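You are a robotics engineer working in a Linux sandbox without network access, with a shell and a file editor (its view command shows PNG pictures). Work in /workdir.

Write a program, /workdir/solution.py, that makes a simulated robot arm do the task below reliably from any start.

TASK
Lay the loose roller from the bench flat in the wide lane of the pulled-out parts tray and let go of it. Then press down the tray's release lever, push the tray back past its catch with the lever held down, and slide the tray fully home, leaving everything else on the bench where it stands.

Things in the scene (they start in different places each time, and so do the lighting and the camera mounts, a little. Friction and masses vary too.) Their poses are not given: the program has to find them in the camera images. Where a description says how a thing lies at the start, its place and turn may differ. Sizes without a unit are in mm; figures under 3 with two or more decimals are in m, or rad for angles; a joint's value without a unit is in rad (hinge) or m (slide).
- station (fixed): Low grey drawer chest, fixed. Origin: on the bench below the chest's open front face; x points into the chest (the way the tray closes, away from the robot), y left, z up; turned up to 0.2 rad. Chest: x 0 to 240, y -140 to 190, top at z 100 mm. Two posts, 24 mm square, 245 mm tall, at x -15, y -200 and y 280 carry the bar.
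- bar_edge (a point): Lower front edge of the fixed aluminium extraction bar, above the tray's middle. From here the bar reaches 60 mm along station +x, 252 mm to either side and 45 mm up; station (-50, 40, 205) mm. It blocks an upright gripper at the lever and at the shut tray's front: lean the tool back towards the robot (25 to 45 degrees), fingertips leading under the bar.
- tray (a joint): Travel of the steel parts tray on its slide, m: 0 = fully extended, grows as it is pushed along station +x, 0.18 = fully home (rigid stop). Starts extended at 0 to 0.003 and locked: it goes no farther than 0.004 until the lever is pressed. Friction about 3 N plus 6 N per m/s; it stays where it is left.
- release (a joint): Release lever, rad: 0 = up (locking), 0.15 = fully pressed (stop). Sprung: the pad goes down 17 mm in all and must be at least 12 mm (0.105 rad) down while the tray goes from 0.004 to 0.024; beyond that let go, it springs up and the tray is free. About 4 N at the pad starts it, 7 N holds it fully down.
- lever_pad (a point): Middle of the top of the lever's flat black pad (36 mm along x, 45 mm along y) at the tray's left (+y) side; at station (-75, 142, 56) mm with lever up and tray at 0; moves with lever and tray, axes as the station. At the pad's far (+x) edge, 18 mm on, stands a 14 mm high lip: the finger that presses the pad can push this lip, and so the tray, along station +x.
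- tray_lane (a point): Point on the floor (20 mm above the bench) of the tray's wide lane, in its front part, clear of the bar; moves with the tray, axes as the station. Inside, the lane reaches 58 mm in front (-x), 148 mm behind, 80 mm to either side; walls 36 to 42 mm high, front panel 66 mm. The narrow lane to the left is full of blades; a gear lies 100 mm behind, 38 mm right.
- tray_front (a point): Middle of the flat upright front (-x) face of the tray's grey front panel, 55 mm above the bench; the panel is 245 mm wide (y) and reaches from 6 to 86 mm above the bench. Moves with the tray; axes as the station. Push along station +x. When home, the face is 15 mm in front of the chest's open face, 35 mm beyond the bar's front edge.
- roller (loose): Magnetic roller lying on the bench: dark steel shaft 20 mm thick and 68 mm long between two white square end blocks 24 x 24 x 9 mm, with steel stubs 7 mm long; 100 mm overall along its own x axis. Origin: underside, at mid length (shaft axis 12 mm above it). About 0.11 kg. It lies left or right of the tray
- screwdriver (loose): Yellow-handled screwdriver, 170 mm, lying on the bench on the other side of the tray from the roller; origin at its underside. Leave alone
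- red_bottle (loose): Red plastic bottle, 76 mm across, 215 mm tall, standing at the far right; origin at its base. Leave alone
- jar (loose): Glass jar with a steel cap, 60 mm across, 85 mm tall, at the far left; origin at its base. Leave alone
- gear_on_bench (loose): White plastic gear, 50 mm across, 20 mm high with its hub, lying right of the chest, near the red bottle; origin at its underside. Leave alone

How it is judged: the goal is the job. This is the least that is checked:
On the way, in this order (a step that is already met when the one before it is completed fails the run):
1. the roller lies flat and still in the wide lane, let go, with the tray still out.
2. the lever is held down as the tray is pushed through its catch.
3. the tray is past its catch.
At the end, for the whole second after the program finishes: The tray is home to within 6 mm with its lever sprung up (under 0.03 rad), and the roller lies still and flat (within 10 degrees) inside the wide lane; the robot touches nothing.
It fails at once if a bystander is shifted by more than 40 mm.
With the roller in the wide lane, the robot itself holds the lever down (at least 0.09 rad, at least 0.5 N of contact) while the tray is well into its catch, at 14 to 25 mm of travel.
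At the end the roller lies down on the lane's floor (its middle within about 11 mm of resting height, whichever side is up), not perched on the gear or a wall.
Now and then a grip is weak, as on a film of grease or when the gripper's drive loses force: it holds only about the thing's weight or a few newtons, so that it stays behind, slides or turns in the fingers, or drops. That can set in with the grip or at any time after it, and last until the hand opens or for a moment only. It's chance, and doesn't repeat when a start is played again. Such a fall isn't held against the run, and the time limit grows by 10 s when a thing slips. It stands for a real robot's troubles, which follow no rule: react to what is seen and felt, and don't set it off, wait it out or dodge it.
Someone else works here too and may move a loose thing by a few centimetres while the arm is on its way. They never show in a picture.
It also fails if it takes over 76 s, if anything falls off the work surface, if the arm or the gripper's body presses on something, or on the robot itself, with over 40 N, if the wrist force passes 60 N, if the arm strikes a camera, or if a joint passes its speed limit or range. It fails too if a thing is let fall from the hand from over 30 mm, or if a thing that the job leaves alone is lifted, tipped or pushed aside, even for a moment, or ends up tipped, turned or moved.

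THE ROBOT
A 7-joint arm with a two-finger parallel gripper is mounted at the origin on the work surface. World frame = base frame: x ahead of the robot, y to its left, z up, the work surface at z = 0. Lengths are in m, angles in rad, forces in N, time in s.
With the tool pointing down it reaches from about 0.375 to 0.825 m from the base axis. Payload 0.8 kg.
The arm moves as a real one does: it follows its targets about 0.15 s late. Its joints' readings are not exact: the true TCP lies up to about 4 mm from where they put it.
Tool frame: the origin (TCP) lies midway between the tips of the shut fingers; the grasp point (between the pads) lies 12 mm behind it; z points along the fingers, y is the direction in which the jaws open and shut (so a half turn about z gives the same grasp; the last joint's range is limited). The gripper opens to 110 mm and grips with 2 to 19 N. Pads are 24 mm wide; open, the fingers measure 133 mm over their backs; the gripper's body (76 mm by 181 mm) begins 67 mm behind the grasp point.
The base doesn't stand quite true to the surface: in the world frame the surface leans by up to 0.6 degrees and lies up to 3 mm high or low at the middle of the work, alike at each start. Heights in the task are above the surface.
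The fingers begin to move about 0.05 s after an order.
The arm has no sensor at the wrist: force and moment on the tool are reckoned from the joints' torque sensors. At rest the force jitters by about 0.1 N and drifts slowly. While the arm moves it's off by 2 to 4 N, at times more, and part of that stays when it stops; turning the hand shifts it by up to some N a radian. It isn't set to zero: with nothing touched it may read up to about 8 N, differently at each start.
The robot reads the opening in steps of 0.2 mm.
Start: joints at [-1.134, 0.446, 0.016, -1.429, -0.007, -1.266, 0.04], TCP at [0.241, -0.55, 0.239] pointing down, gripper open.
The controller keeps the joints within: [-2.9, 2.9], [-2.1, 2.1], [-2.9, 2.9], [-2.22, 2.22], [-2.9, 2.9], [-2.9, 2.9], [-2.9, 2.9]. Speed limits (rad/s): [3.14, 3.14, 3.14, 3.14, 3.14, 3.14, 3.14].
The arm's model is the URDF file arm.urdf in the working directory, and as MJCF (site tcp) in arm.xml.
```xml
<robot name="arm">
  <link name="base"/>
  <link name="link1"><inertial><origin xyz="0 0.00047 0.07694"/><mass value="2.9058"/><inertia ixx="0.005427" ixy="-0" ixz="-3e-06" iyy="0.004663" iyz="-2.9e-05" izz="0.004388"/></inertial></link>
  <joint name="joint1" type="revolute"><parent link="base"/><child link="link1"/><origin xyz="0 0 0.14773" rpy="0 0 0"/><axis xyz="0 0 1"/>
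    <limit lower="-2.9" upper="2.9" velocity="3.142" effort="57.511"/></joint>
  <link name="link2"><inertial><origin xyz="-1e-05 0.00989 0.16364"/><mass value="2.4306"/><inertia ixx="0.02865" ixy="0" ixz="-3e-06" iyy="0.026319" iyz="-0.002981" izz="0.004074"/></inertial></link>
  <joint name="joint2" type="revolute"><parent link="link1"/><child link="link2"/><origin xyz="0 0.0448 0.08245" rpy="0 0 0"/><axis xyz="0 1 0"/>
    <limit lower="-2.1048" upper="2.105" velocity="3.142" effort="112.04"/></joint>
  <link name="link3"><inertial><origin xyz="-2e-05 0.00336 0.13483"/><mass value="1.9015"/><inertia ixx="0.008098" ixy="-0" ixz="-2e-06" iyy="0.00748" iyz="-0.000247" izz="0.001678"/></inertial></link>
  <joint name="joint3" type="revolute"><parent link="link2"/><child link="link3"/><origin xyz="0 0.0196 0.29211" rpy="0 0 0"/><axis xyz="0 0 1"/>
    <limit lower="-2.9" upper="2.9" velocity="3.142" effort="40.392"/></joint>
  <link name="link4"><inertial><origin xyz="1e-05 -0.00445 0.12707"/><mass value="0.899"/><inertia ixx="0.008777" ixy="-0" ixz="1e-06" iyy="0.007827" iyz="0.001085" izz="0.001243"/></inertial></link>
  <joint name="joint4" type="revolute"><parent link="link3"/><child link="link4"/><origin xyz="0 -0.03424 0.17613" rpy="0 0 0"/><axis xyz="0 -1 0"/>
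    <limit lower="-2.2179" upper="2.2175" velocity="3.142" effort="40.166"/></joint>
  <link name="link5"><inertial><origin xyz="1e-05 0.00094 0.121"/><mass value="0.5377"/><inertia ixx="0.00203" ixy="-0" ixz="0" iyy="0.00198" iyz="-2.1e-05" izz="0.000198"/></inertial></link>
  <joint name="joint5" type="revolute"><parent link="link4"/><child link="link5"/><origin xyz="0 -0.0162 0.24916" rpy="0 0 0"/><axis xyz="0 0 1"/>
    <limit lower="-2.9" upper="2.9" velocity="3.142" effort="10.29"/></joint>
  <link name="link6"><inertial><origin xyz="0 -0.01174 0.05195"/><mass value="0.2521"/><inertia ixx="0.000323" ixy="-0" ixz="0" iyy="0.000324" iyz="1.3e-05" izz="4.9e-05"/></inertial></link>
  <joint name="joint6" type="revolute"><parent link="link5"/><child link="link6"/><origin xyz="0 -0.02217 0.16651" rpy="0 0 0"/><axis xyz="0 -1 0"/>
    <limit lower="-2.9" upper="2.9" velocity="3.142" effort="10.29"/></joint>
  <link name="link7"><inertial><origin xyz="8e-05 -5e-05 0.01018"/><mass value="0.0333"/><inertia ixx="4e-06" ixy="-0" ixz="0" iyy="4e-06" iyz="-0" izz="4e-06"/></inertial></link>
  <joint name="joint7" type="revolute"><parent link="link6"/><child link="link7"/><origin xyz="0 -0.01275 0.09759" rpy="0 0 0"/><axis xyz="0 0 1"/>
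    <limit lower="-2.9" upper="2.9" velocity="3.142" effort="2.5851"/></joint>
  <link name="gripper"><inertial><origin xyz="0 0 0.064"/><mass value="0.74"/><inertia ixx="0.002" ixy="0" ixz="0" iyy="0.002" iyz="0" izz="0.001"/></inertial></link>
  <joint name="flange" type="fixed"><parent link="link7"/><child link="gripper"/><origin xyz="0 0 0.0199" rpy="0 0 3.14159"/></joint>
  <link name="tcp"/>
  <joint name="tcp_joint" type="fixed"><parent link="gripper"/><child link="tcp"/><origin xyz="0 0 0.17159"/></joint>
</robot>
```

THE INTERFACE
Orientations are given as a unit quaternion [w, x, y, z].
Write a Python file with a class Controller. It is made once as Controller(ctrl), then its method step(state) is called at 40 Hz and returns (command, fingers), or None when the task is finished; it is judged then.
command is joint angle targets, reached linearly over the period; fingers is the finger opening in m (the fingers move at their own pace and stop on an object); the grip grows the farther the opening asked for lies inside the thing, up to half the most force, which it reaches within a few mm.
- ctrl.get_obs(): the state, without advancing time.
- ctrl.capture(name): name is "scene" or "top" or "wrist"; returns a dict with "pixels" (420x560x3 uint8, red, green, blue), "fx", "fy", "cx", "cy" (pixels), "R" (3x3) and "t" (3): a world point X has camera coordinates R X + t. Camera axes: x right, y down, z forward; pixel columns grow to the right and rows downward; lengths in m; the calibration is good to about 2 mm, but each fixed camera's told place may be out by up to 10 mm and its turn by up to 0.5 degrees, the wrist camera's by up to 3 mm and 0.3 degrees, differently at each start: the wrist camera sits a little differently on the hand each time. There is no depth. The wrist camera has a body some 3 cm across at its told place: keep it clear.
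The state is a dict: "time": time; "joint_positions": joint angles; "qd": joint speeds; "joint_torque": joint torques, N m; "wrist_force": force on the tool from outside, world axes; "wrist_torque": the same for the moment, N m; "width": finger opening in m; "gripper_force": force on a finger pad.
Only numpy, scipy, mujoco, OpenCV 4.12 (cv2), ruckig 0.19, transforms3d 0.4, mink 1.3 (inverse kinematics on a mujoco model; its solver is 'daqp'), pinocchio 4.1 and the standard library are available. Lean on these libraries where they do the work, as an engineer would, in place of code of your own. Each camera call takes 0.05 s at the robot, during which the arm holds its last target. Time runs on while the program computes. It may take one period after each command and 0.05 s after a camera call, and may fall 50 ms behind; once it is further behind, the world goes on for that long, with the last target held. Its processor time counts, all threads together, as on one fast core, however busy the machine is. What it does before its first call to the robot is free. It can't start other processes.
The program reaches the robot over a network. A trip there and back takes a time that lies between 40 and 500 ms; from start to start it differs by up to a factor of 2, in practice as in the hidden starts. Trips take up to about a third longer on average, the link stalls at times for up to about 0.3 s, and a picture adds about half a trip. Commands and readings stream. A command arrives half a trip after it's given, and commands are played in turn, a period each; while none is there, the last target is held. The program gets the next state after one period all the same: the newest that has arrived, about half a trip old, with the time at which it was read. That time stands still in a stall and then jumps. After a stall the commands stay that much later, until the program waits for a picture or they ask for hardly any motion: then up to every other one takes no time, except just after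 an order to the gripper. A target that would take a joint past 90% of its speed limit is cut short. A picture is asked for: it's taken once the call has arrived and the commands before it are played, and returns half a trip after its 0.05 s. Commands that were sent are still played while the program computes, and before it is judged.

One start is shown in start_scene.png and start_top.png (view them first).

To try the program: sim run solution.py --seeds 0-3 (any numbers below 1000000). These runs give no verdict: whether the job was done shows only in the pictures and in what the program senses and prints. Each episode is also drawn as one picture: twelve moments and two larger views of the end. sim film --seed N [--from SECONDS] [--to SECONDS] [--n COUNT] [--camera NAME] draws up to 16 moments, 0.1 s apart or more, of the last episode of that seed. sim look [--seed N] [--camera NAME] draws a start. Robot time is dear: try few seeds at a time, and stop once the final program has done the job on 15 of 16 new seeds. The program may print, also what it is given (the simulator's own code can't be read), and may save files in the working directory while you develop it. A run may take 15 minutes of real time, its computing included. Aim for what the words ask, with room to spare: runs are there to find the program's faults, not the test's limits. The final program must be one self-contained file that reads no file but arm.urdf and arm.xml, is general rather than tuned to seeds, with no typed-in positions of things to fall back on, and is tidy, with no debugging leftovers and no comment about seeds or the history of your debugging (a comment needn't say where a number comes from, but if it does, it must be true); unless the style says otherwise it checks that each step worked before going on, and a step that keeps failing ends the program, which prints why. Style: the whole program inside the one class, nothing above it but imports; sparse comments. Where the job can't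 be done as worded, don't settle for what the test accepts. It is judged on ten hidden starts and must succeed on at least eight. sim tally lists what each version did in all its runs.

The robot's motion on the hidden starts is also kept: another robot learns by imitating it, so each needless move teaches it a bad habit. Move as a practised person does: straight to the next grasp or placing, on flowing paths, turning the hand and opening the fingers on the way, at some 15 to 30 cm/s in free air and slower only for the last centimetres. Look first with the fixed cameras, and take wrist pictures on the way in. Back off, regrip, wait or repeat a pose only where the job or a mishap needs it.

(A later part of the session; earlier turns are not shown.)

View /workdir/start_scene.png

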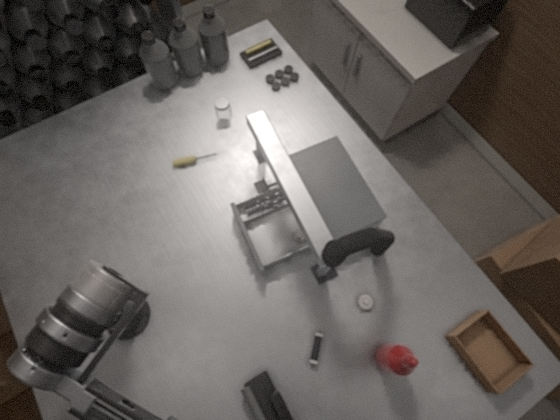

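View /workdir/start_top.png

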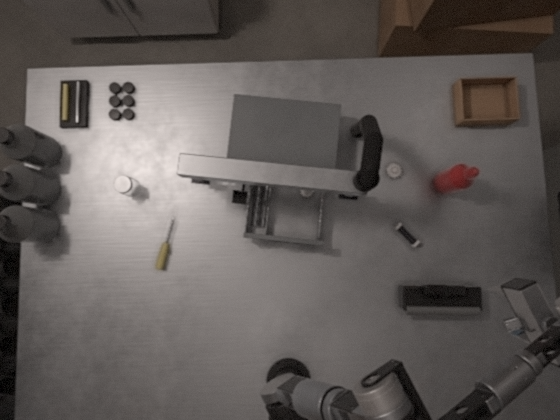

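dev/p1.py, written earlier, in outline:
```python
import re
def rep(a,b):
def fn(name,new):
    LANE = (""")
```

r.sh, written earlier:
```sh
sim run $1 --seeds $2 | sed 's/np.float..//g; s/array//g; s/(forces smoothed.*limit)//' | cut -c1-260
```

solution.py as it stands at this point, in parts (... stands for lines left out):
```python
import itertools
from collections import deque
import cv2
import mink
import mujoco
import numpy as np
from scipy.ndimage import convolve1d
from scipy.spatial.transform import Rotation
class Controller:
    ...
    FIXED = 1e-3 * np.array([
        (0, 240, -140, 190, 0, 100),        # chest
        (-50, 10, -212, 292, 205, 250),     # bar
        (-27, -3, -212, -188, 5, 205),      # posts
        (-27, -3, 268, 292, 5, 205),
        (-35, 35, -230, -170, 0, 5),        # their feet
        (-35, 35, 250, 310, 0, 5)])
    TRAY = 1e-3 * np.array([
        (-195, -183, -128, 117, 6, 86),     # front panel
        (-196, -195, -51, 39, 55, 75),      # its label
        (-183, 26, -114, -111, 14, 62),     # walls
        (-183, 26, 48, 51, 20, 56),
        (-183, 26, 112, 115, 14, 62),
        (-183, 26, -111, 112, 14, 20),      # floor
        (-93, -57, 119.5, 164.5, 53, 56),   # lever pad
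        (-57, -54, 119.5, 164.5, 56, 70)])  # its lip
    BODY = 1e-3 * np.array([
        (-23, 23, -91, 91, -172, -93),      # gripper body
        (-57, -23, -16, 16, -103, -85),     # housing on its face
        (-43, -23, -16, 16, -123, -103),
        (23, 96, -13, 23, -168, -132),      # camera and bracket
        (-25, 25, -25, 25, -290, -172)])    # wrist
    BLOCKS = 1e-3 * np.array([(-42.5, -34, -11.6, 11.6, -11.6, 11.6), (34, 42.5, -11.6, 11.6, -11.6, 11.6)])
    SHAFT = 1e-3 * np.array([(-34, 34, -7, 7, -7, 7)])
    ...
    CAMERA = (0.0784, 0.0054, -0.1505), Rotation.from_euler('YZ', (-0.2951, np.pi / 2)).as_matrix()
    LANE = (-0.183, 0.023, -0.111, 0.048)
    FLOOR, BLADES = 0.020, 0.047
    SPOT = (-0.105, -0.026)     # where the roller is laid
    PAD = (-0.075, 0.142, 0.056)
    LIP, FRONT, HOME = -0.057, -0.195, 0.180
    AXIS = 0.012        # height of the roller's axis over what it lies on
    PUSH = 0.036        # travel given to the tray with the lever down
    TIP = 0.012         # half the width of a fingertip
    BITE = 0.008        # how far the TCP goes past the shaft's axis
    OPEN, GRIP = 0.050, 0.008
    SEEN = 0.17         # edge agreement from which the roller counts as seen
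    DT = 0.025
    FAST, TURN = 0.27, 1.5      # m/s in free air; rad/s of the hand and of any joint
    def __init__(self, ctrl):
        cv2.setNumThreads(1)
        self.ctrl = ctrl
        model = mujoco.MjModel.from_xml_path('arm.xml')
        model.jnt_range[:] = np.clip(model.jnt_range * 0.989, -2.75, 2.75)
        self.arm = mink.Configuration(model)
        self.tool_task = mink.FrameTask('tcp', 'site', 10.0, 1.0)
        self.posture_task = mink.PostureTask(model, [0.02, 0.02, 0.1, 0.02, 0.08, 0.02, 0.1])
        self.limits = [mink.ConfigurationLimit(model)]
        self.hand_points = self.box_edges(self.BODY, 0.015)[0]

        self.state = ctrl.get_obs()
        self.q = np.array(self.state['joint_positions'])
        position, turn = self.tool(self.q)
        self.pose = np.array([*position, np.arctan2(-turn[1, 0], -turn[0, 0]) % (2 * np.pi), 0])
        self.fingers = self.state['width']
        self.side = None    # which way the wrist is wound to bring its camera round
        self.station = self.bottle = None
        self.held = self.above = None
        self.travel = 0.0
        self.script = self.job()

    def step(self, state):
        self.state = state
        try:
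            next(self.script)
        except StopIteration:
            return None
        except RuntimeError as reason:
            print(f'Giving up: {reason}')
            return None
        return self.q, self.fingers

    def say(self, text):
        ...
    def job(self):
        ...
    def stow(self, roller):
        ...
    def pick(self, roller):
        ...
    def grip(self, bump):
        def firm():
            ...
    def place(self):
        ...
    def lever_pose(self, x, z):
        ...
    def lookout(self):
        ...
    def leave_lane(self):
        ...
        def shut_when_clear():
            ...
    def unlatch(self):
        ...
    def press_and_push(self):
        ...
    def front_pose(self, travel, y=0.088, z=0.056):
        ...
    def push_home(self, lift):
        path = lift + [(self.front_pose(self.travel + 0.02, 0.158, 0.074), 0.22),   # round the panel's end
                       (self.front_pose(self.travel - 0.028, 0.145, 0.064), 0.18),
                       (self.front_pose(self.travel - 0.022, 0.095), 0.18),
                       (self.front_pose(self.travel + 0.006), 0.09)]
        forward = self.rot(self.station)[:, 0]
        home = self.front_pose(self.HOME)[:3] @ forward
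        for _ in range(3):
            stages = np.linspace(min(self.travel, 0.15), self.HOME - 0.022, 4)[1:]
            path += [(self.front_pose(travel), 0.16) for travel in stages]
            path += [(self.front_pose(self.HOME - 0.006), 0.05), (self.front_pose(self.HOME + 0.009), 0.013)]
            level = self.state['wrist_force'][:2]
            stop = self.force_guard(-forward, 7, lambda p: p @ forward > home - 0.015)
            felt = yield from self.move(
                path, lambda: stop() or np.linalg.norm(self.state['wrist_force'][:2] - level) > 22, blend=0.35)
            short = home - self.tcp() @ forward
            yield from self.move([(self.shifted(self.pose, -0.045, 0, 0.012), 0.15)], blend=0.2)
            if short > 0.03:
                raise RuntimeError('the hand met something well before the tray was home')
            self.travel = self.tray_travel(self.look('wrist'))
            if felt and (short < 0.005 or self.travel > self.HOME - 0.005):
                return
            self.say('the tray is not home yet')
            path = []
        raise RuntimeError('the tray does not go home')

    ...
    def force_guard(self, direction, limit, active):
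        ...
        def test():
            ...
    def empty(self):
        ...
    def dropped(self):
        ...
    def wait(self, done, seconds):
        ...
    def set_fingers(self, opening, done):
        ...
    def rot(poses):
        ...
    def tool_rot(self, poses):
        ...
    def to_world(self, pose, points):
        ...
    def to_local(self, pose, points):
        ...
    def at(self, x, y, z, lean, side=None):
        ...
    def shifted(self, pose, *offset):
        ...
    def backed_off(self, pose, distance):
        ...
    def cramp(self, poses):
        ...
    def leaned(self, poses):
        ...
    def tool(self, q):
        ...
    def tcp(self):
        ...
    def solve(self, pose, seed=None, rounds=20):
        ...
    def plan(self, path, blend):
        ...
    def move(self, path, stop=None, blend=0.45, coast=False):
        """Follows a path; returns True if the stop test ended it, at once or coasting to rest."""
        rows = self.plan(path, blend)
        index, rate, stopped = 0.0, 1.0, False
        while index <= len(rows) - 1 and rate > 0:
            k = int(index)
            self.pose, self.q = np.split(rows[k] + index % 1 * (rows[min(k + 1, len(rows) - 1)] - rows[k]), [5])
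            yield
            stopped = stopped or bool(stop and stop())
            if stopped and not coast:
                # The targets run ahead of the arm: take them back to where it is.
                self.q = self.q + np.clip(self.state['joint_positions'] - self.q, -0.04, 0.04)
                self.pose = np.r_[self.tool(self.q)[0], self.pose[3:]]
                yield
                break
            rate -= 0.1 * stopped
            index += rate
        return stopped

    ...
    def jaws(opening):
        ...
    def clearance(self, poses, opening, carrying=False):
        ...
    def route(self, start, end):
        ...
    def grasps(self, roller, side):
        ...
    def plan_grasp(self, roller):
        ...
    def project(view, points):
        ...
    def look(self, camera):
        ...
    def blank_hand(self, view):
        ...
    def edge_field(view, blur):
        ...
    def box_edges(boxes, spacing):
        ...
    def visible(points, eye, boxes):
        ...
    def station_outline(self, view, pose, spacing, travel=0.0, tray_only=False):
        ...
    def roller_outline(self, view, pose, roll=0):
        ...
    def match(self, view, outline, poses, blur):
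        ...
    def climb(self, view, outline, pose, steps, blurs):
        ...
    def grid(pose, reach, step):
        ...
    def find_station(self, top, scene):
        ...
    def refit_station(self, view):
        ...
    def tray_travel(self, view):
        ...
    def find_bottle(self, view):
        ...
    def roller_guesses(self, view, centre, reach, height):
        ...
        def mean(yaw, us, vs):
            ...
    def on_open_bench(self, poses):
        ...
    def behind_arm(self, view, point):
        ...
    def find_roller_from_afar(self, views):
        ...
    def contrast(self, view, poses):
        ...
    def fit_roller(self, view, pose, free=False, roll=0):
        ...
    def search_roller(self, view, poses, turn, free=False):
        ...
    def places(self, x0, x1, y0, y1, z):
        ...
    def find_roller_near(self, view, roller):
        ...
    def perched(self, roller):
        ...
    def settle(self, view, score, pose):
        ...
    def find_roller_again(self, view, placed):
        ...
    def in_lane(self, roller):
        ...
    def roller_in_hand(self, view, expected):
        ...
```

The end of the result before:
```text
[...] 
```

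```bash
cd /workdir && md5sum solution.py && bash dev/r.sh solution.py 100-103
```

```text
c6177dd847e4c28805692cd015eb3525  solution.py
seed 100: ran (23.52 s, 1.56 s of it while the program computed)
  peaks : {'wrist_N': 18.46, 'joint_speed': 0.47}
  printed:
      5.4 s  the roller slipped out
     15.3 s  the roller lies in the lane
     17.9 s  the tray is past its catch
     22.2 s  the tray is home, seen at 175 mm
seed 101: ran (17.75 s, 0.26 s of it while the program computed)
  peaks : {'wrist_N': 17.04, 'joint_speed': 0.48}
  printed:
      9.5 s  the roller lies in the lane
     12.1 s  the tray is past its catch
     16.4 s  the tray is home, seen at 178 mm
seed 102: ran (19.13 s, 0.32 s of it while the program computed)
  peaks : {'wrist_N': 19.3, 'joint_speed': 0.33}; upsets: ['roller was moved 26 mm at 3.4 s']
  printed:
     11.2 s  the roller lies in the lane
     13.6 s  the tray is past its catch
     17.8 s  the tray is home, seen at 178 mm
seed 103: ran (23.06 s, 1.48 s of it while the program computed)
  peaks : {'wrist_N': 35.86, 'joint_speed': 0.45}; upsets: ['roller was moved 18 mm at 1.7 s']
  printed:
      5.5 s  the roller slipped out
     14.6 s  the roller lies in the lane
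     17.0 s  the tray is past its catch
     21.7 s  the tray is home, seen at 179 mm
seed 100 drawn, picture: /workdir/pics/film_44_100.png
seed 101 drawn, picture: /workdir/pics/film_44_101.png
seed 102 drawn, picture: /workdir/pics/film_44_102.png
seed 103 drawn, picture: /workdir/pics/film_44_103.png
4 run
```

View /workdir/pics/film_44_100.png

View /workdir/pics/film_44_103.png

```bash
cd /workdir && sim tally | tail -3; sim film --seed 103 --from 3.6 --to 6.6 --n 16; sim film --help
```

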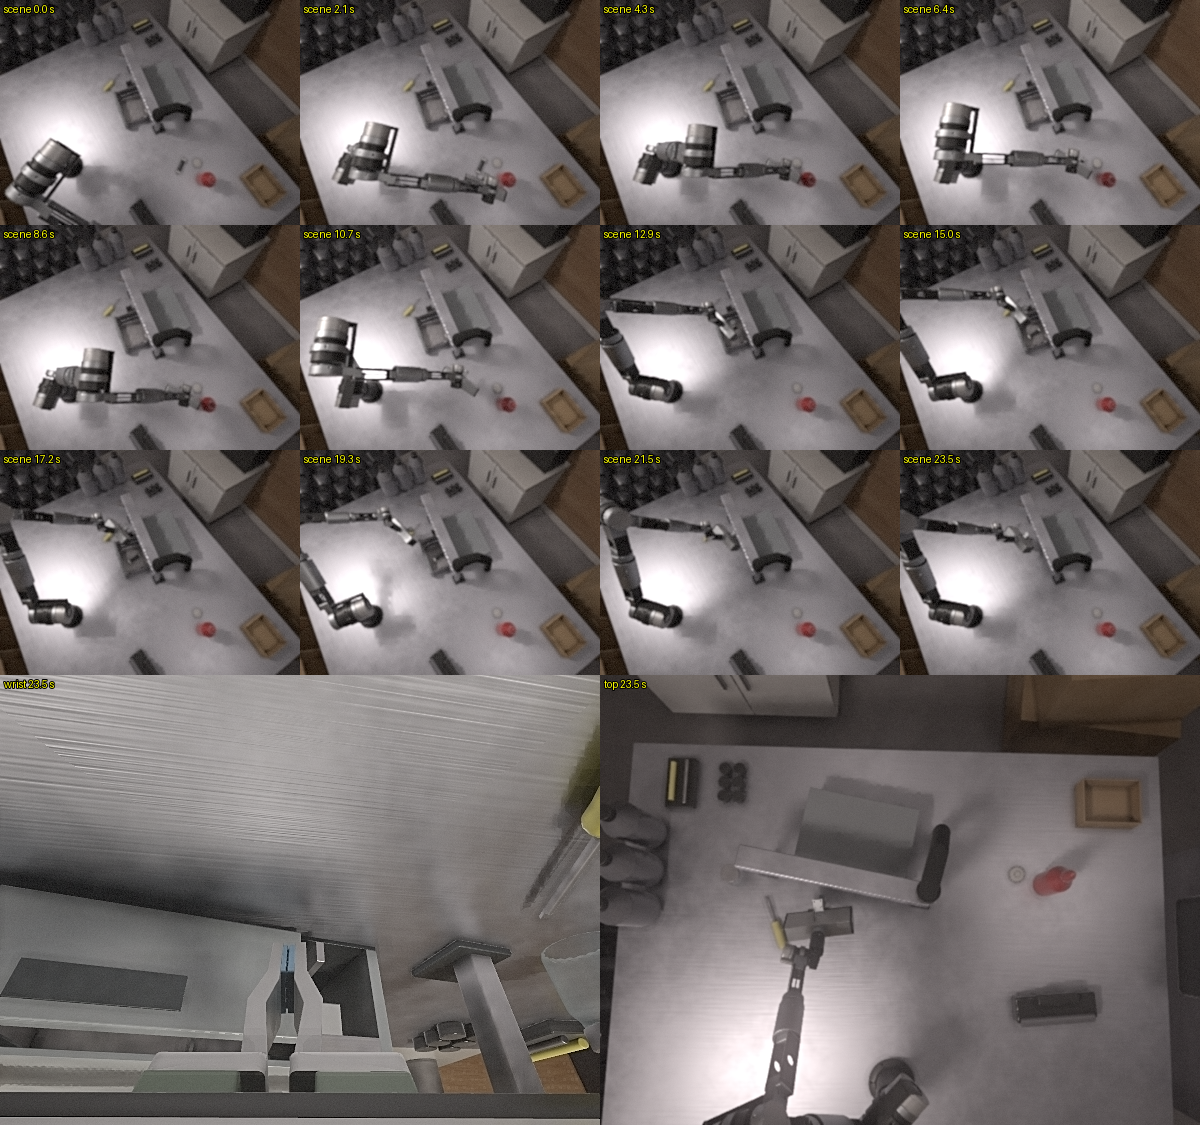

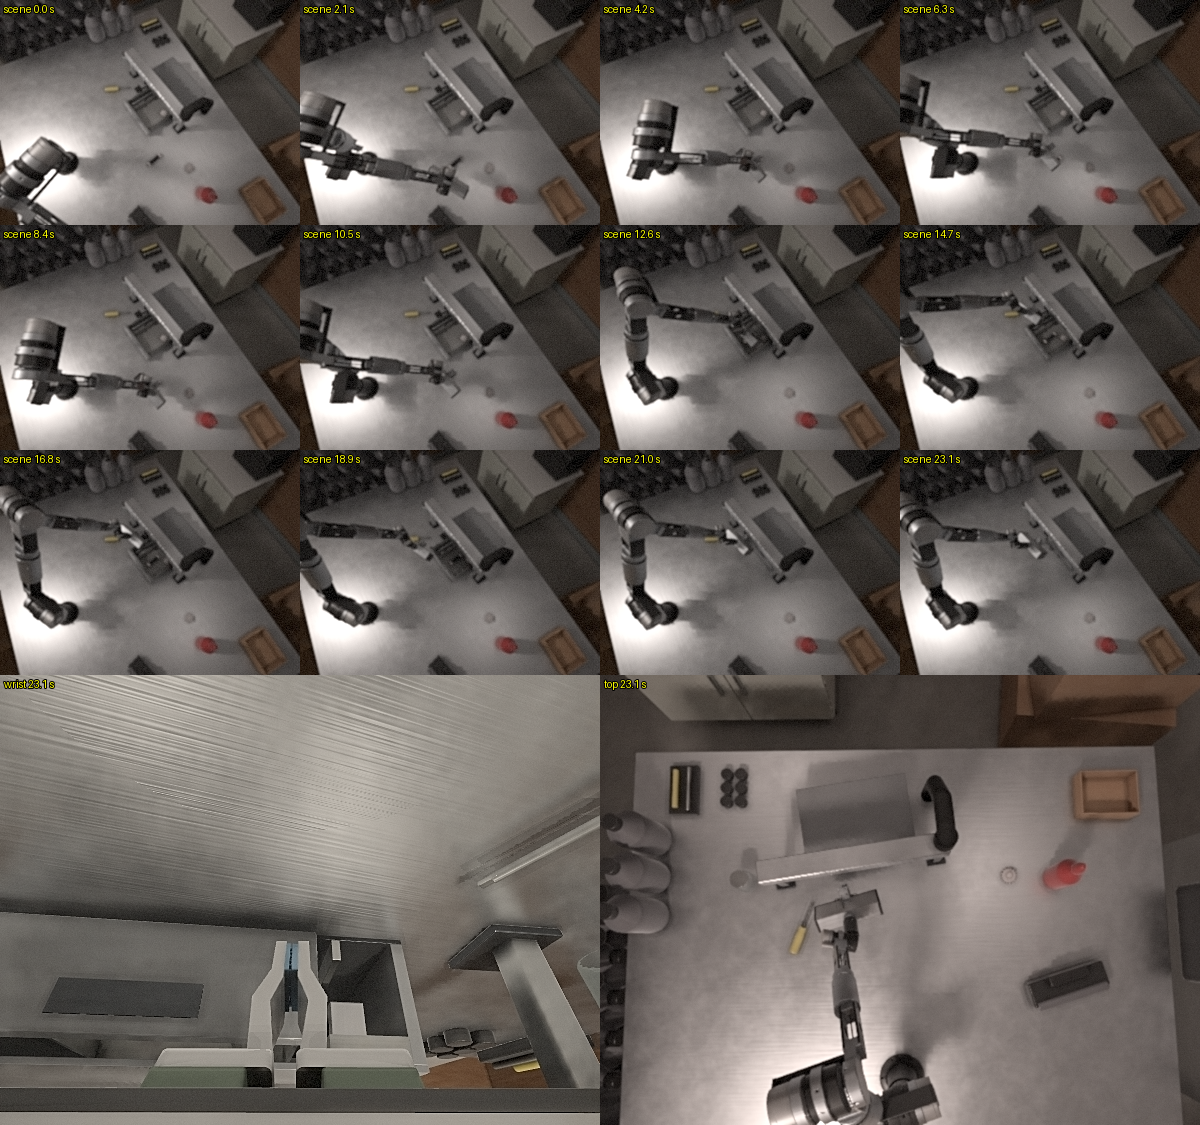

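```text
version 5, dev/drop2.py: 9 runs, on seeds 2-5; peak wrist force 29 N, highest fall 51 mm, largest shift of a thing to be left alone 179 mm
version 6, dev/weak.py: 4 runs, on seeds 0-1; peak wrist force 27 N, highest fall 0 mm, largest shift of a thing to be left alone 177 mm
version 7, solution.py as it stands: 4 runs, on seeds 100-103; peak wrist force 36 N, highest fall 0 mm, largest shift of a thing to be left alone 179 mm
picture: /workdir/pics/part_2_103.png
usage: sim film [-h] [--seed SEED] [--from START] [--to STOP] [--n N]
                [--camera CAMERA]

options:
  -h, --help       show this help message and exit
  --seed SEED
  --from START
  --to STOP
  --n N
  --camera CAMERA
```

```bash
cd /workdir && sim film --seed 103 --from 3.6 --to 6.0 --n 16 --camera wrist;  sim film --seed 100 --from 3.6 --to 6.0 --n 16 --camera wrist; ls -t pics | head -3
```

```text
picture: /workdir/pics/part_3_103.png
picture: /workdir/pics/part_4_100.png
part_4_100.png
part_3_103.png
part_2_103.png
```

View /workdir/pics/part_3_103.png

View /workdir/pics/part_4_100.png

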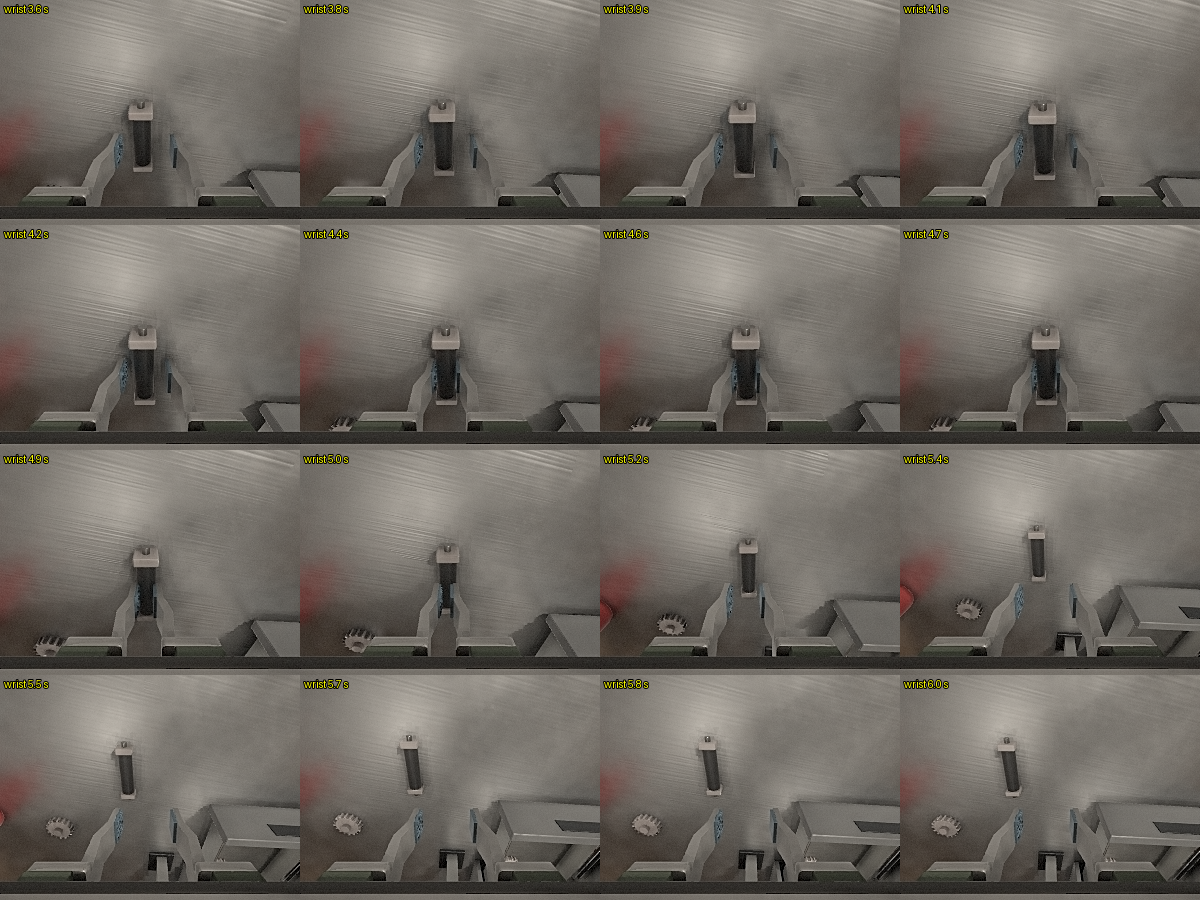

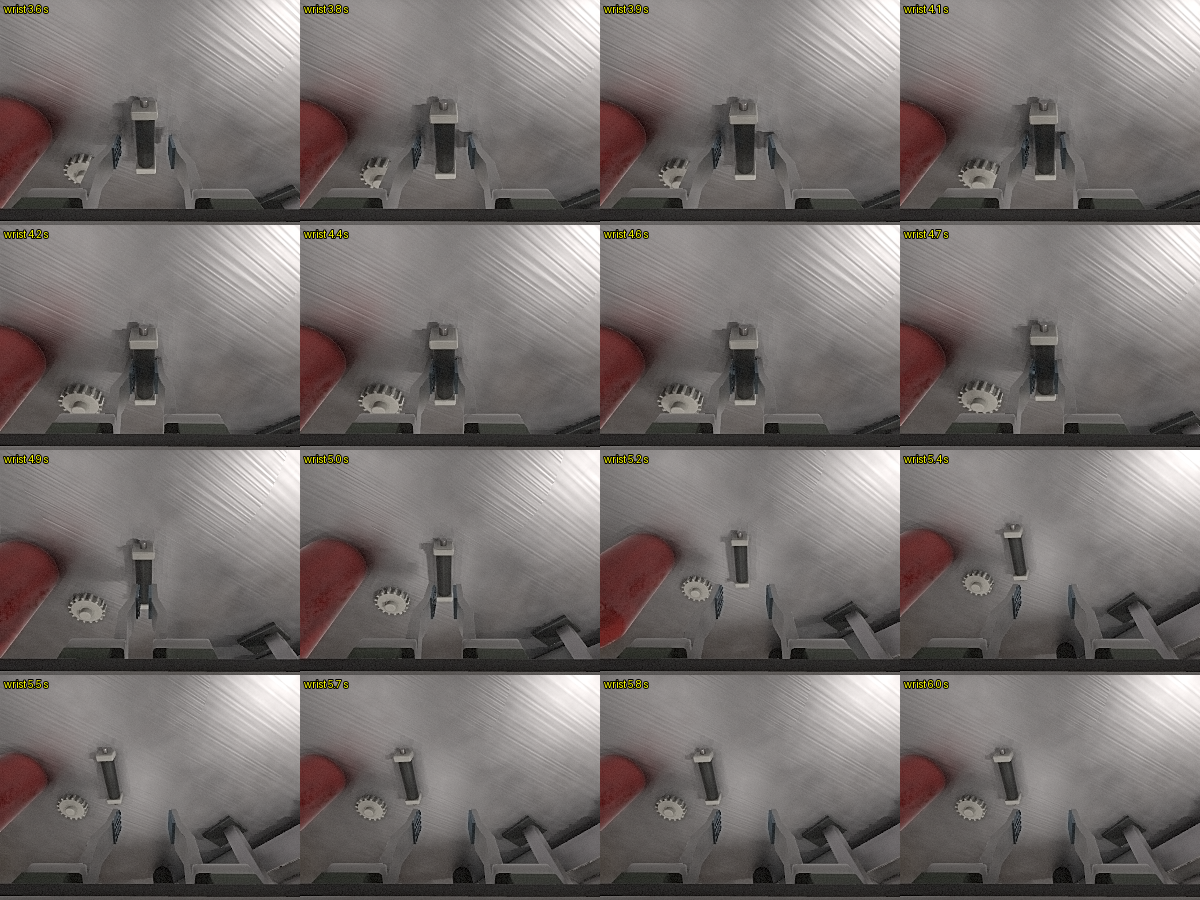

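```bash
cd /workdir && bash dev/r.sh dev/wrap.py 100; bash dev/r.sh dev/wrap.py 103; cat dev/tr.py
```

```text
seed 100: ran (18.45 s, 0.35 s of it while the program computed)
  peaks : {'wrist_N': 24.71, 'joint_speed': 0.47}
  printed:
     10.1 s  the roller lies in the lane
     12.7 s  the tray is past its catch
     17.1 s  the tray is home, seen at 177 mm
    log 354799 slow steps [0.2, 0.06, 0.05]
seed 100 drawn, picture: /workdir/pics/film_45_100.png
1 run
seed 103: ran (17.84 s, 0.34 s of it while the program computed)
  peaks : {'wrist_N': 24.7, 'joint_speed': 0.45}; upsets: ['roller was moved 18 mm at 1.7 s']
  printed:
      9.6 s  the roller lies in the lane
     12.1 s  the tray is past its catch
     16.5 s  the tray is home, seen at 180 mm
    log 391785 slow steps [0.19, 0.05, 0.06, 0.06]
seed 103 drawn, picture: /workdir/pics/film_46_103.png
1 run
import sys; sys.path.insert(0,'dev')
import pickle,numpy as np,mujoco
from kin import m
log,pics=pickle.load(open('data/r%s.pkl'%sys.argv[1],'rb'))
D=mujoco.MjData(m)
def fk(q): D.qpos[:]=q; mujoco.mj_kinematics(m,D); return D.site_xpos[0].copy()
np.set_printoptions(precision=1,suppress=True,linewidth=200)
st=pics[-1]['station'];c,s=np.cos(st[3]),np.sin(st[3]);R=np.array([[c,-s,0],[s,c,0],[0,0,1]])
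for s,q,f,p,_ in log[::int(sys.argv[4])]:
    if float(sys.argv[2])<=s['time']<=float(sys.argv[3]): print('%.2f'%s['time'],(fk(q)-st[:3])@R*1e3,(fk(s['joint_positions'])-st[:3])@R*1e3,'%.2f'%p[4],s['wrist_force']@R,'%.0f %.1f %.1f'%(f*1e3,s['width']*1e3,s['gripper_force']))
```

```bash
cd /workdir && python dev/tr.py 391785 3.6 5.4 3; echo; python dev/tr.py 391785 10.3 17.8 3; echo; python dev/tr.py 354799 3.9 5.4 4;  python dev/tr.py 354799 15.4 17.2 2
```

```text
3.62 [-248.5 -281.8   12.1] [-254.6 -279.4   22. ] 0.28 [-0.5 -1.4  4.4] 50 50.0 0.0
3.70 [-247.7 -281.7    9.3] [-252.5 -280.2   18.7] 0.28 [-3.2 -1.4  4.5] 50 50.0 0.0
3.77 [-247.2 -281.7    7.6] [-250.6 -280.9   15.5] 0.28 [-1.5 -0.8  3.3] 50 50.0 0.0
3.85 [-247.  -281.6    6.9] [-249.2 -281.2   12.4] 0.28 [-1.  -0.7  3.8] 50 50.0 0.0
3.92 [-247.  -281.6    6.8] [-248.3 -281.2    9.8] 0.28 [ 0.1 -1.7  2. ] 50 50.0 0.0
4.00 [-247.  -281.6    6.8] [-247.7 -281.3    8. ] 0.28 [-0.7 -1.3  2.7] 8 50.0 0.0
4.08 [-247.  -281.6    6.8] [-247.4 -281.4    7.3] 0.28 [-2.7 -1.   2.2] 8 50.0 0.0
4.15 [-247.  -281.6    6.8] [-247.2 -281.6    7. ] 0.28 [-2.2 -1.2  2.4] 8 45.2 0.0
4.22 [-247.  -281.6    6.8] [-247.  -281.6    7. ] 0.28 [-2.  -0.9  2.6] 8 35.7 0.0
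4.30 [-247.  -281.6    6.8] [-247.  -281.7    7. ] 0.28 [-2.1 -0.6  2.6] 8 25.3 0.0
4.38 [-247.  -281.6    6.8] [-246.9 -281.8    7. ] 0.28 [-2.7 -0.8  3.2] 8 19.8 9.5
4.45 [-247.1 -281.6    7.2] [-246.9 -281.8    7. ] 0.28 [-2.7 -0.9  3. ] 8 19.8 9.5
4.53 [-247.6 -281.7    9. ] [-246.9 -281.8    7. ] 0.28 [-2.6 -0.9  3. ] 8 19.8 9.5
4.60 [-248.8 -281.8   13.4] [-246.9 -281.8    7. ] 0.28 [-2.8 -1.   2.8] 8 19.8 9.5
4.67 [-251.2 -282.1   21.5] [-247.  -281.6    7. ] 0.28 [-2.1 -1.4  3.7] 8 19.8 9.5
4.75 [-254.5 -282.4   33.4] [-247.9 -280.4    7.6] 0.28 [-2.4 -0.8  0.1] 8 19.8 9.5
4.83 [-258.6 -282.8   47.8] [-248.6 -279.4   11.9] 0.28 [-0.3 -0.6  1.3] 8 19.8 9.5
4.90 [-263.1 -283.    63.5] [-251.3 -280.2   20.5] 0.28 [-0.8 -2.1 -0.1] 8 19.8 9.5
4.97 [-267.2 -282.6   78.9] [-255.6 -281.4   32.1] 0.28 [-1.5 -3.1 -0.2] 8 19.8 9.5
5.05 [-269.1 -278.9   91.9] [-259.7 -282.3   46.1] 0.28 [-1.6 -1.5  1.2] 8 19.8 9.5
5.12 [-267.2 -269.6  100.7] [-263.7 -282.8   61.2] 0.28 [-2.5 -1.5 -0.1] 8 19.8 9.5
5.20 [-261.7 -254.8  105.4] [-267.  -282.2   76. ] 0.28 [-1.5 -2.3  1.4] 8 19.8 9.5
5.28 [-254.2 -236.9  107.9] [-268.2 -278.3   88.7] 0.28 [-1.5 -2.7  1. ] 8 19.8 9.5
5.35 [-246.3 -218.4  109.8] [-265.1 -270.5   98.7] 0.28 [-4.4 -1.1  1.5] 8 19.8 9.5

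10.32 [-76.6 142.   65.1] [-82.3 134.5  84.2] 0.55 [-2.6 -1.1  3.9] 0 0.5 0.0
10.39 [-76.4 142.   61.4] [-79.3 139.   77.5] 0.55 [-2.2 -0.   2.5] 0 0.5 0.0
10.47 [-76.1 142.   57.6] [-77.5 140.6  72.7] 0.55 [-1.5 -2.5  3.4] 0 0.5 0.0
10.54 [-75.9 142.   53.9] [-76.5 141.3  68.3] 0.55 [-2.7 -1.7  1.2] 0 0.5 0.0
10.62 [-75.6 142.   50.2] [-76.  141.6  63.9] 0.55 [-3.7 -2.   2.4] 0 0.5 0.0
10.69 [-75.4 142.   46.6] [-75.7 141.7  59.8] 0.55 [-3.5 -0.2  5.3] 0 0.5 1.9
10.77 [-75.3 142.   44.1] [-75.4 141.6  55.8] 0.55 [-5.3 -1.4  6.5] 0 0.5 2.2
10.84 [-75.2 142.   42.6] [-74.9 141.6  51.9] 0.55 [-5.5 -1.8  6.8] 0 0.5 2.5
10.92 [-75.2 142.   41.5] [-74.5 141.6  48.5] 0.55 [-2.8 -2.1  8.3] 0 0.5 2.8
10.99 [-75.2 142.   40.4] [-74.1 141.6  46. ] 0.55 [-4.9 -2.   8.2] 0 0.5 3.0
11.07 [-75.2 142.   39.3] [-73.8 141.6  44.5] 0.55 [-5.8 -1.5 10.3] 0 0.5 4.3
11.14 [-73.2 141.6  44.2] [-72.8 141.5  44.3] 0.55 [-5.2 -1.7 13.6] 0 0.5 5.7
11.22 [-73.2 141.6  44. ] [-71.9 141.5  44.1] 0.55 [-7.2 -1.8 16.8] 0 0.5 7.2
11.29 [-71.8 141.9  43.5] [-71.7 141.5  44.2] 0.55 [-5.5 -1.5 15.9] 0 0.5 6.6
11.37 [-67.5 142.   43.3] [-71.7 141.5  44.2] 0.55 [-5.1 -1.3 16.2] 0 0.5 6.7
11.44 [-62.3 142.   43.3] [-71.7 141.5  44.3] 0.55 [-4.7 -1.2 14.4] 0 0.5 5.9
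11.52 [-57.  142.   43.3] [-71.3 141.6  44. ] 0.55 [-9.5 -1.8 16.3] 0 0.5 7.6
11.59 [-51.8 142.   43.3] [-67.9 141.5  44.2] 0.55 [-6.6 -1.3 14. ] 0 0.5 6.8
11.67 [-46.5 142.   43.3] [-63.1 141.5  44.2] 0.55 [-5.2 -1.7 15. ] 0 0.5 6.9
11.74 [-41.3 142.   43.3] [-57.8 141.5  44.2] 0.55 [-5.7 -2.  15.7] 0 0.5 6.8
11.82 [-36.1 142.   43.3] [-52.6 141.5  44.3] 0.55 [-6.3 -1.9 16.1] 0 0.5 6.8
11.89 [-32.3 142.   43.3] [-47.3 141.5  44.3] 0.55 [-6.5 -2.  15.8] 0 0.5 6.8
11.97 [-31.3 141.9  43.3] [-42.  141.4  44.4] 0.55 [-5.4 -3.4 14.9] 0 0.5 6.8
12.04 [-31.2 141.9  43.3] [-37.  141.4  44.5] 0.55 [-5.8 -2.8 14.2] 0 0.5 6.5
12.12 [-31.2 142.   43.4] [-33.4 141.4  44.5] 0.55 [-4.8 -2.  14.9] 0 0.5 6.2
12.19 [-31.2 142.   44.7] [-31.8 141.4  44.5] 0.55 [-5.8 -2.  14.7] 0 0.5 6.4
12.27 [-31.2 142.   49. ] [-31.3 141.4  44.5] 0.55 [-5.7 -2.  14.3] 0 0.5 6.4
12.34 [-31.2 142.   55.7] [-31.4 141.4  44.6] 0.55 [-5.  -1.8 12.9] 0 0.5 5.4
12.41 [-32.5 142.2  62.6] [-31.5 141.4  44.9] 0.55 [-1.2 -1.2  8.7] 0 0.5 3.1
12.49 [-38.7 143.   67.3] [-31.9 141.4  46.9] 0.54 [-0.3  0.1  8.5] 0 0.5 2.9
12.57 [-51.2 144.7  69.1] [-32.6 141.4  51.7] 0.52 [-0.3 -1.2  6.2] 0 0.5 2.6
12.64 [-67.2 146.8  69.3] [-34.2 141.5  57.9] 0.50 [ 0.7 -1.8  5.5] 0 0.5 2.1
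12.71 [-83.5 148.9  69.4] [-37.6 142.1  63.7] 0.47 [ 2.1 -3.7  4.2] 0 0.5 0.1
12.79 [-99.9 151.   69.4] [-52.5 144.8  65.2] 0.45 [-0.6 -2.6  2.8] 0 0.5 0.0
12.87 [-116.3  153.2   69.5] [-68.5 147.1  65.8] 0.43 [-0.8 -1.7  2.6] 0 0.5 0.0
12.94 [-132.6  155.2   69.4] [-84.4 149.4  66.9] 0.40 [-2.5 -1.3  1.5] 0 0.5 0.0
13.02 [-148.3  156.2   69. ] [-100.3  151.7   67.9] 0.38 [-0.6 -1.   3.4] 0 0.5 0.0
13.09 [-162.7  155.1   67.6] [-116.4  154.    68.5] 0.35 [-2.1 -0.6  4.1] 0 0.5 0.0
13.17 [-175.8  152.2   65.5] [-132.6  155.9   68.5] 0.33 [-2.  -0.1  1.8] 0 0.5 0.0
13.24 [-188.2  148.4   63.2] [-148.2  156.7   67.9] 0.30 [-2.6 -2.3  1.2] 0 0.5 0.0
13.31 [-197.2  142.3   60.9] [-161.1  155.8   66.8] 0.28 [-2.1 -2.5  3. ] 0 0.5 0.0
13.39 [-200.6  132.3   58.5] [-175.9  152.9   64.7] 0.27 [-2.6 -1.3  3.4] 0 0.5 0.0
13.46 [-199.8  119.7   56.4] [-186.2  149.1   62.8] 0.27 [-3.1 -2.3  4.5] 0 0.5 0.0
13.54 [-197.9  107.3   54.5] [-195.1  141.5   60.6] 0.27 [-3.7 -1.5  2.1] 0 0.5 0.0
13.62 [-194.6   98.2   53.1] [-198.6  130.5   58.7] 0.27 [-2.9 -0.9  1.6] 0 0.5 0.0
13.69 [-189.4   93.6   52.4] [-199.7  119.1   56.5] 0.29 [-1.2 -2.3  2.4] 0 0.5 0.0
13.76 [-183.    91.7   52.2] [-198.6  109.3   54.9] 0.30 [-2.8 -2.9  2.6] 0 0.5 0.0
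13.84 [-176.3   90.1   52. ] [-195.2   99.5   53.4] 0.32 [-2.3 -3.4  3.8] 0 0.5 0.0
13.91 [-168.5   88.8   51.9] [-190.9   94.4   52.8] 0.34 [-2.4 -2.7  1.7] 0 0.5 0.0
13.99 [-158.6   88.2   51.7] [-184.5   90.7   52.9] 0.36 [-3.2 -0.6  0.8] 0 0.5 0.0
14.07 [-147.    88.1   51.4] [-178.6   88.8   53.1] 0.39 [-3.  -2.7  2.7] 0 0.5 0.0
14.13 [-135.    88.1   51.1] [-173.2   87.9   52.2] 0.41 [-3.  -2.6  2. ] 0 0.5 0.0
14.22 [-123.    88.1   50.8] [-165.    87.7   50.4] 0.44 [-9.2 -0.6  6.4] 0 0.5 3.0
14.29 [-111.    88.1   50.6] [-153.8   87.8   49.9] 0.46 [-6.  -0.1  5.9] 0 0.5 2.1
14.32 [-99.   88.1  50.3] [-149.7   87.9   49.9] 0.49 [-7.2  0.7  6.4] 0 0.5 1.9
14.44 [-87.   88.1  50. ] [-129.7   88.1   49.6] 0.51 [-5.8 -0.5  4.3] 0 0.5 1.5
14.52 [-75.   88.1  49.8] [-120.3   88.3   49.5] 0.54 [-5.9 -1.6  5.1] 0 0.5 1.8
14.59 [-63.3  88.1  49.5] [-111.2   88.4   49.3] 0.56 [-6.8  0.2  4.7] 0 0.5 2.3
14.67 [-53.6  88.   49.3] [-100.1   88.5   49.2] 0.58 [-6.6 -0.7  4.6] 0 0.5 2.1
14.74 [-47.   88.   49.2] [-88.3  88.5  49. ] 0.60 [-6.5 -0.6  3.6] 0 0.5 2.0
14.82 [-42.8  88.   49.1] [-76.4  88.7  48.8] 0.61 [-6.2 -1.1  4.9] 0 0.5 1.9
14.89 [-39.1  88.   49. ] [-65.4  88.7  48.6] 0.62 [-4.2 -1.5  3.2] 0 0.5 1.6
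14.97 [-35.8  88.   49. ] [-56.4  88.8  48.5] 0.62 [-4.  -2.5  3.3] 0 0.5 1.5
15.03 [-33.5  88.   49. ] [-50.3  88.7  48.4] 0.63 [-6.1 -0.3  2.9] 0 0.5 1.5
15.12 [-32.2  88.   48.9] [-44.5  88.8  48.4] 0.63 [-6.3  0.5  2.7] 0 0.5 1.6
15.19 [-31.2  88.   48.9] [-40.3  88.7  48.3] 0.63 [-6.2  0.6  1.4] 0 0.5 1.5
15.27 [-30.2  88.   48.9] [-37.   88.7  48.3] 0.63 [-7.2  0.7  1.7] 0 0.5 1.5
15.34 [-29.2  88.   48.9] [-34.7  88.7  48.3] 0.63 [-5.   1.   1.1] 0 0.5 1.5
15.42 [-28.2  88.   48.9] [-33.1  88.7  48.3] 0.63 [-6.9  0.3  0.7] 0 0.5 1.5
15.49 [-27.3  88.   48.9] [-31.9  88.6  48.4] 0.63 [-6.7 -0.1  2.2] 0 0.5 1.5
15.57 [-26.3  88.   48.9] [-30.8  88.6  48.3] 0.63 [-6.8  0.7  0.5] 0 0.5 1.5
15.64 [-25.3  88.   48.9] [-29.7  88.6  48.4] 0.63 [-5.8  1.2  1. ] 0 0.5 1.5
15.72 [-24.3  88.   48.9] [-29.3  88.7  48.1] 0.64 [-8.7  1.2  5.9] 0 0.5 3.9
15.79 [-23.4  88.   48.9] [-29.2  88.7  48. ] 0.64 [-12.4   0.7   8.4] 0 0.5 5.7
15.87 [-29.2  88.7  48. ] [-29.   88.7  47.9] 0.64 [-16.    1.1  11.2] 0 0.5 7.6
15.94 [-33.4  88.7  49.2] [-28.9  88.7  47.8] 0.64 [-20.1   0.4  14.8] 0 0.5 9.5
16.02 [-43.6  88.7  51.9] [-28.9  88.7  47.8] 0.64 [-21.1   0.   16.8] 0 0.5 10.1
16.09 [-54.4  88.7  54.8] [-28.9  88.8  47.8] 0.64 [-19.8  -0.3  15.9] 0 0.5 9.7
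16.17 [-65.2  88.7  57.7] [-29.8  88.6  48.8] 0.64 [-2.8 -0.2 -0.7] 0 0.5 0.6
16.24 [-72.8  88.7  59.7] [-33.4  87.2  52.2] 0.64 [-0.8 -2.4  2.5] 0 0.5 0.0
16.32 [-74.1  88.7  60. ] [-42.5  86.7  55.1] 0.64 [-1.9 -1.5  1.7] 0 0.5 0.0

3.93 [  26.8 -454.3    5.3] [  26.6 -454.4    5.7] 0.28 [-1.2 -1.9 -1.4] 8 49.4 0.0
4.03 [  26.8 -454.3    5.3] [  26.7 -454.4    5.5] 0.28 [-1.7 -1.1 -1.4] 8 39.2 0.0
4.13 [  26.8 -454.3    5.3] [  26.8 -454.4    5.5] 0.28 [-1.7 -0.9 -0.9] 8 25.3 0.0
4.23 [  26.7 -454.3    5.4] [  26.8 -454.4    5.5] 0.28 [-1.6 -1.1 -0.7] 8 19.8 9.5
4.33 [  26.5 -454.5    6.6] [  26.8 -454.4    5.5] 0.28 [-1.7 -1.  -0.7] 8 19.8 9.5
4.43 [  25.4 -455.5   11.9] [  26.8 -454.4    5.5] 0.28 [-1.9 -1.2 -0.7] 8 19.8 9.5
4.53 [  22.9 -457.8   23.6] [  26.6 -454.2    5.5] 0.28 [-1.  -1.6 -1.1] 8 19.8 9.5
4.63 [  19.1 -461.2   41.3] [  24.8 -453.     7.5] 0.28 [-1.5 -2.6 -4.4] 8 19.8 9.5
4.73 [  14.5 -465.    62. ] [  23.4 -451.7   17.6] 0.28 [ 2.4 -2.3 -3.1] 8 19.8 9.5
4.83 [   9.5 -467.2   82. ] [  19.1 -454.    33.8] 0.28 [-1.5 -0.7 -2.7] 8 19.8 9.5
4.93 [   2.8 -461.    96.6] [  13.4 -457.8   52.7] 0.28 [-1.5 -1.5 -3.1] 8 19.8 9.5
5.03 [  -6.2 -443.1  103.3] [   9.  -460.6   72.5] 0.28 [ 0.6 -1.5 -1.7] 8 19.8 9.5
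5.13 [ -16.8 -419.1  105.8] [   6.  -461.1   91.1] 0.28 [ 0.7 -4.2 -0.5] 8 19.8 9.5
5.23 [ -27.6 -394.4  107.7] [  -2.  -448.3  101.3] 0.28 [ 0.7 -2.8 -2.4] 8 19.8 9.5
5.33 [ -38.5 -369.7  109.7] [ -12.2 -426.3  105.4] 0.28 [-0.5 -3.1 -2.6] 8 19.8 9.5
15.43 [-46.3  87.9  48.9] [-90.8  86.6  46.2] 0.60 [-3.5  3.3  0.5] 0 0.5 1.9
15.47 [-43.7  87.9  48.9] [-83.5  86.3  45.5] 0.61 [-3.3  0.6  1.4] 0 0.5 1.9
15.53 [-41.2  87.9  48.8] [-76.2  86.2  45.2] 0.61 [-3.3 -0.  -0.7] 0 0.5 1.9
15.57 [-38.9  87.9  48.8] [-69.2  86.1  45.2] 0.62 [-2.8 -0.2  0.8] 0 0.5 1.5
15.62 [-36.8  87.9  48.8] [-63.2  86.   45.1] 0.62 [-1.4  0.2 -1.8] 0 0.5 1.3
15.68 [-35.3  87.9  48.8] [-58.4  86.   45. ] 0.63 [-3.2  0.8 -1.8] 0 0.5 1.4
15.72 [-34.2  87.9  48.8] [-54.6  86.   44.9] 0.63 [-2.4  1.2 -0.8] 0 0.5 1.4
15.78 [-33.4  87.9  48.8] [-51.2  86.1  44.9] 0.63 [-1.8 -0.9 -1.1] 0 0.5 1.7
15.82 [-32.8  87.9  48.8] [-48.   86.1  45. ] 0.63 [-1.8  1.9 -2.5] 0 0.5 1.6
15.88 [-32.1  87.9  48.8] [-45.   86.1  45.2] 0.63 [-0.7  0.9 -3.8] 0 0.5 1.5
15.93 [-31.5  87.9  48.8] [-42.4  86.1  45.4] 0.63 [-2.8  1.1 -5.9] 0 0.5 1.5
15.97 [-30.8  87.9  48.7] [-40.1  86.1  45.7] 0.63 [-3.2 -0.5 -7. ] 0 0.5 1.5
16.02 [-30.2  87.9  48.7] [-38.4  86.2  46.2] 0.63 [-3.7 -1.2 -6.3] 0 0.5 1.5
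16.07 [-29.5  87.9  48.7] [-36.3  86.2  47. ] 0.63 [-4.  -1.7 -6.1] 0 0.5 1.5
16.12 [-28.9  87.9  48.7] [-34.7  86.4  47.6] 0.63 [-3.  -1.  -5.6] 0 0.5 1.5
16.18 [-28.2  87.9  48.7] [-33.4  86.5  48.2] 0.63 [-2.6 -1.4 -5.7] 0 0.5 1.5
16.23 [-27.6  87.9  48.7] [-32.3  86.7  48.7] 0.63 [-2.9 -1.  -5.1] 0 0.5 1.5
16.27 [-26.9  87.9  48.7] [-31.9  86.8  48.7] 0.63 [-5.6 -1.2 -4.8] 0 0.5 2.7
16.32 [-26.3  87.9  48.7] [-31.8  86.8  48.5] 0.63 [-6.8 -1.8 -3.1] 0 0.5 3.4
16.38 [-25.6  87.9  48.7] [-31.6  86.8  48.4] 0.64 [-8.9 -2.2 -0.4] 0 0.5 4.6
16.43 [-31.6  86.8  48.3] [-31.5  86.8  48.3] 0.64 [-10.9  -3.1   2.2] 0 0.5 5.8
16.48 [-32.3  86.8  48.5] [-31.4  86.8  48.2] 0.64 [-13.5  -3.9   5.1] 0 0.5 7.1
16.52 [-35.9  86.8  49.4] [-31.3  86.9  48.1] 0.64 [-15.8  -4.8   8.2] 0 0.5 8.6
16.57 [-42.5  86.8  51.1] [-31.3  86.9  48. ] 0.64 [-19.2  -5.   11. ] 0 0.5 10.0
16.62 [-49.7  86.7  53. ] [-31.2  86.9  47.9] 0.64 [-19.3  -4.8  11.7] 0 0.5 10.2
16.68 [-56.9  86.7  54.9] [-31.3  86.9  48.1] 0.64 [-15.8  -6.2   7.1] 0 0.5 8.9
16.73 [-64.2  86.7  56.8] [-31.7  87.   48.4] 0.64 [-7.5 -5.5 -1.2] 0 0.5 4.6
16.77 [-71.   86.7  58.6] [-32.3  87.7  49.8] 0.64 [-0.2 -1.1 -2.3] 0 0.5 0.6
16.82 [-75.3  86.6  59.7] [-34.1  89.7  52.8] 0.64 [ 0.3  1.6 -2.4] 0 0.5 0.0
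16.88 [-76.5  86.6  60. ] [-39.2  90.8  55.3] 0.64 [ 1.7 -0.6 -3.9] 0 0.5 0.0
16.93 [-76.6  86.6  60.1] [-46.5  90.5  56.9] 0.64 [-0.5  0.3 -2.5] 0 0.5 0.0
```

```bash
cd /workdir && python - <<'E'
import sys; sys.path.insert(0,'dev')
import p1
p1.rep("""        self.travel = 0.0
        self.script""","""        self.travel = 0.0
        self.stale = 0      # periods since the last fresh reading
        self.script""")
p1.rep("""    def step(self, state):
""","""    def step(self, state):
        self.stale = self.stale + 1 if state['time'] == self.state['time'] else 0
""")
p1.rep("""            self.pose, self.q = np.split(rows[k] + index % 1 * (rows[min(k + 1, len(rows) - 1)] - rows[k]), [5])
""","""            stride = rows[min(k + 1, len(rows) - 1)] - rows[k]
            self.pose, self.q = np.split(rows[k] + index % 1 * stride, [5])
""")
p1.rep("""            index += rate
""","""            creeping_blind = stop and self.stale > 2 and np.linalg.norm(stride[:3]) < 0.02 * self.DT
            index += 0 if creeping_blind else rate
""")
p1.rep("(self.front_pose(self.HOME + 0.009), 0.013)","(self.front_pose(self.HOME + 0.009), 0.011)")
open('solution.py','w').write(p1.s)
E
grep -n "time" dev/mc.py | head; python - <<'E'
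import pickle,glob,numpy as np,collections
c=collections.Counter()
for f in glob.glob('/workdir/data/r*.pkl'):
    log,_=pickle.load(open(f,'rb')); n=0
    for a,b in zip(log,log[1:]):
        if a[0]['time']==b[0]['time']: n+=1
        elif n: c[n]+=1; n=0
print(sorted(c.items()))
E
timeout 600 python dev/mc.py 20 | grep -v '^[0-9]*  {'
```

```text
26:            p=C.tool(C.q)[0]; l=C.to_local(C.S,p); st=dict(st); st['joint_positions']=C.q; st['time']+=.025
32:    except RuntimeError as e: msg=str(e)
[(1, 3), (2, 3), (3, 5), (6, 1), (7, 1), (9, 1), (10, 1)]
gap [0.008 0.008 0.012 0.013 0.013]
T [14.2   14.473 15.363 17.115 17.5  ]
v [1.033 1.06  1.5   1.5   1.5  ]
acc [5.634 6.064 6.667 8.337 9.922]
err [0.001 0.001 0.001 0.003 0.003]
trav [13.392 14.804 18.738 20.31  24.71 ]
q3 [0.254 0.304 0.539 1.008 1.018]
side [-1. -1.  1.  1.  1.]
oe [0.01  0.011 0.017 0.03  0.032]
```

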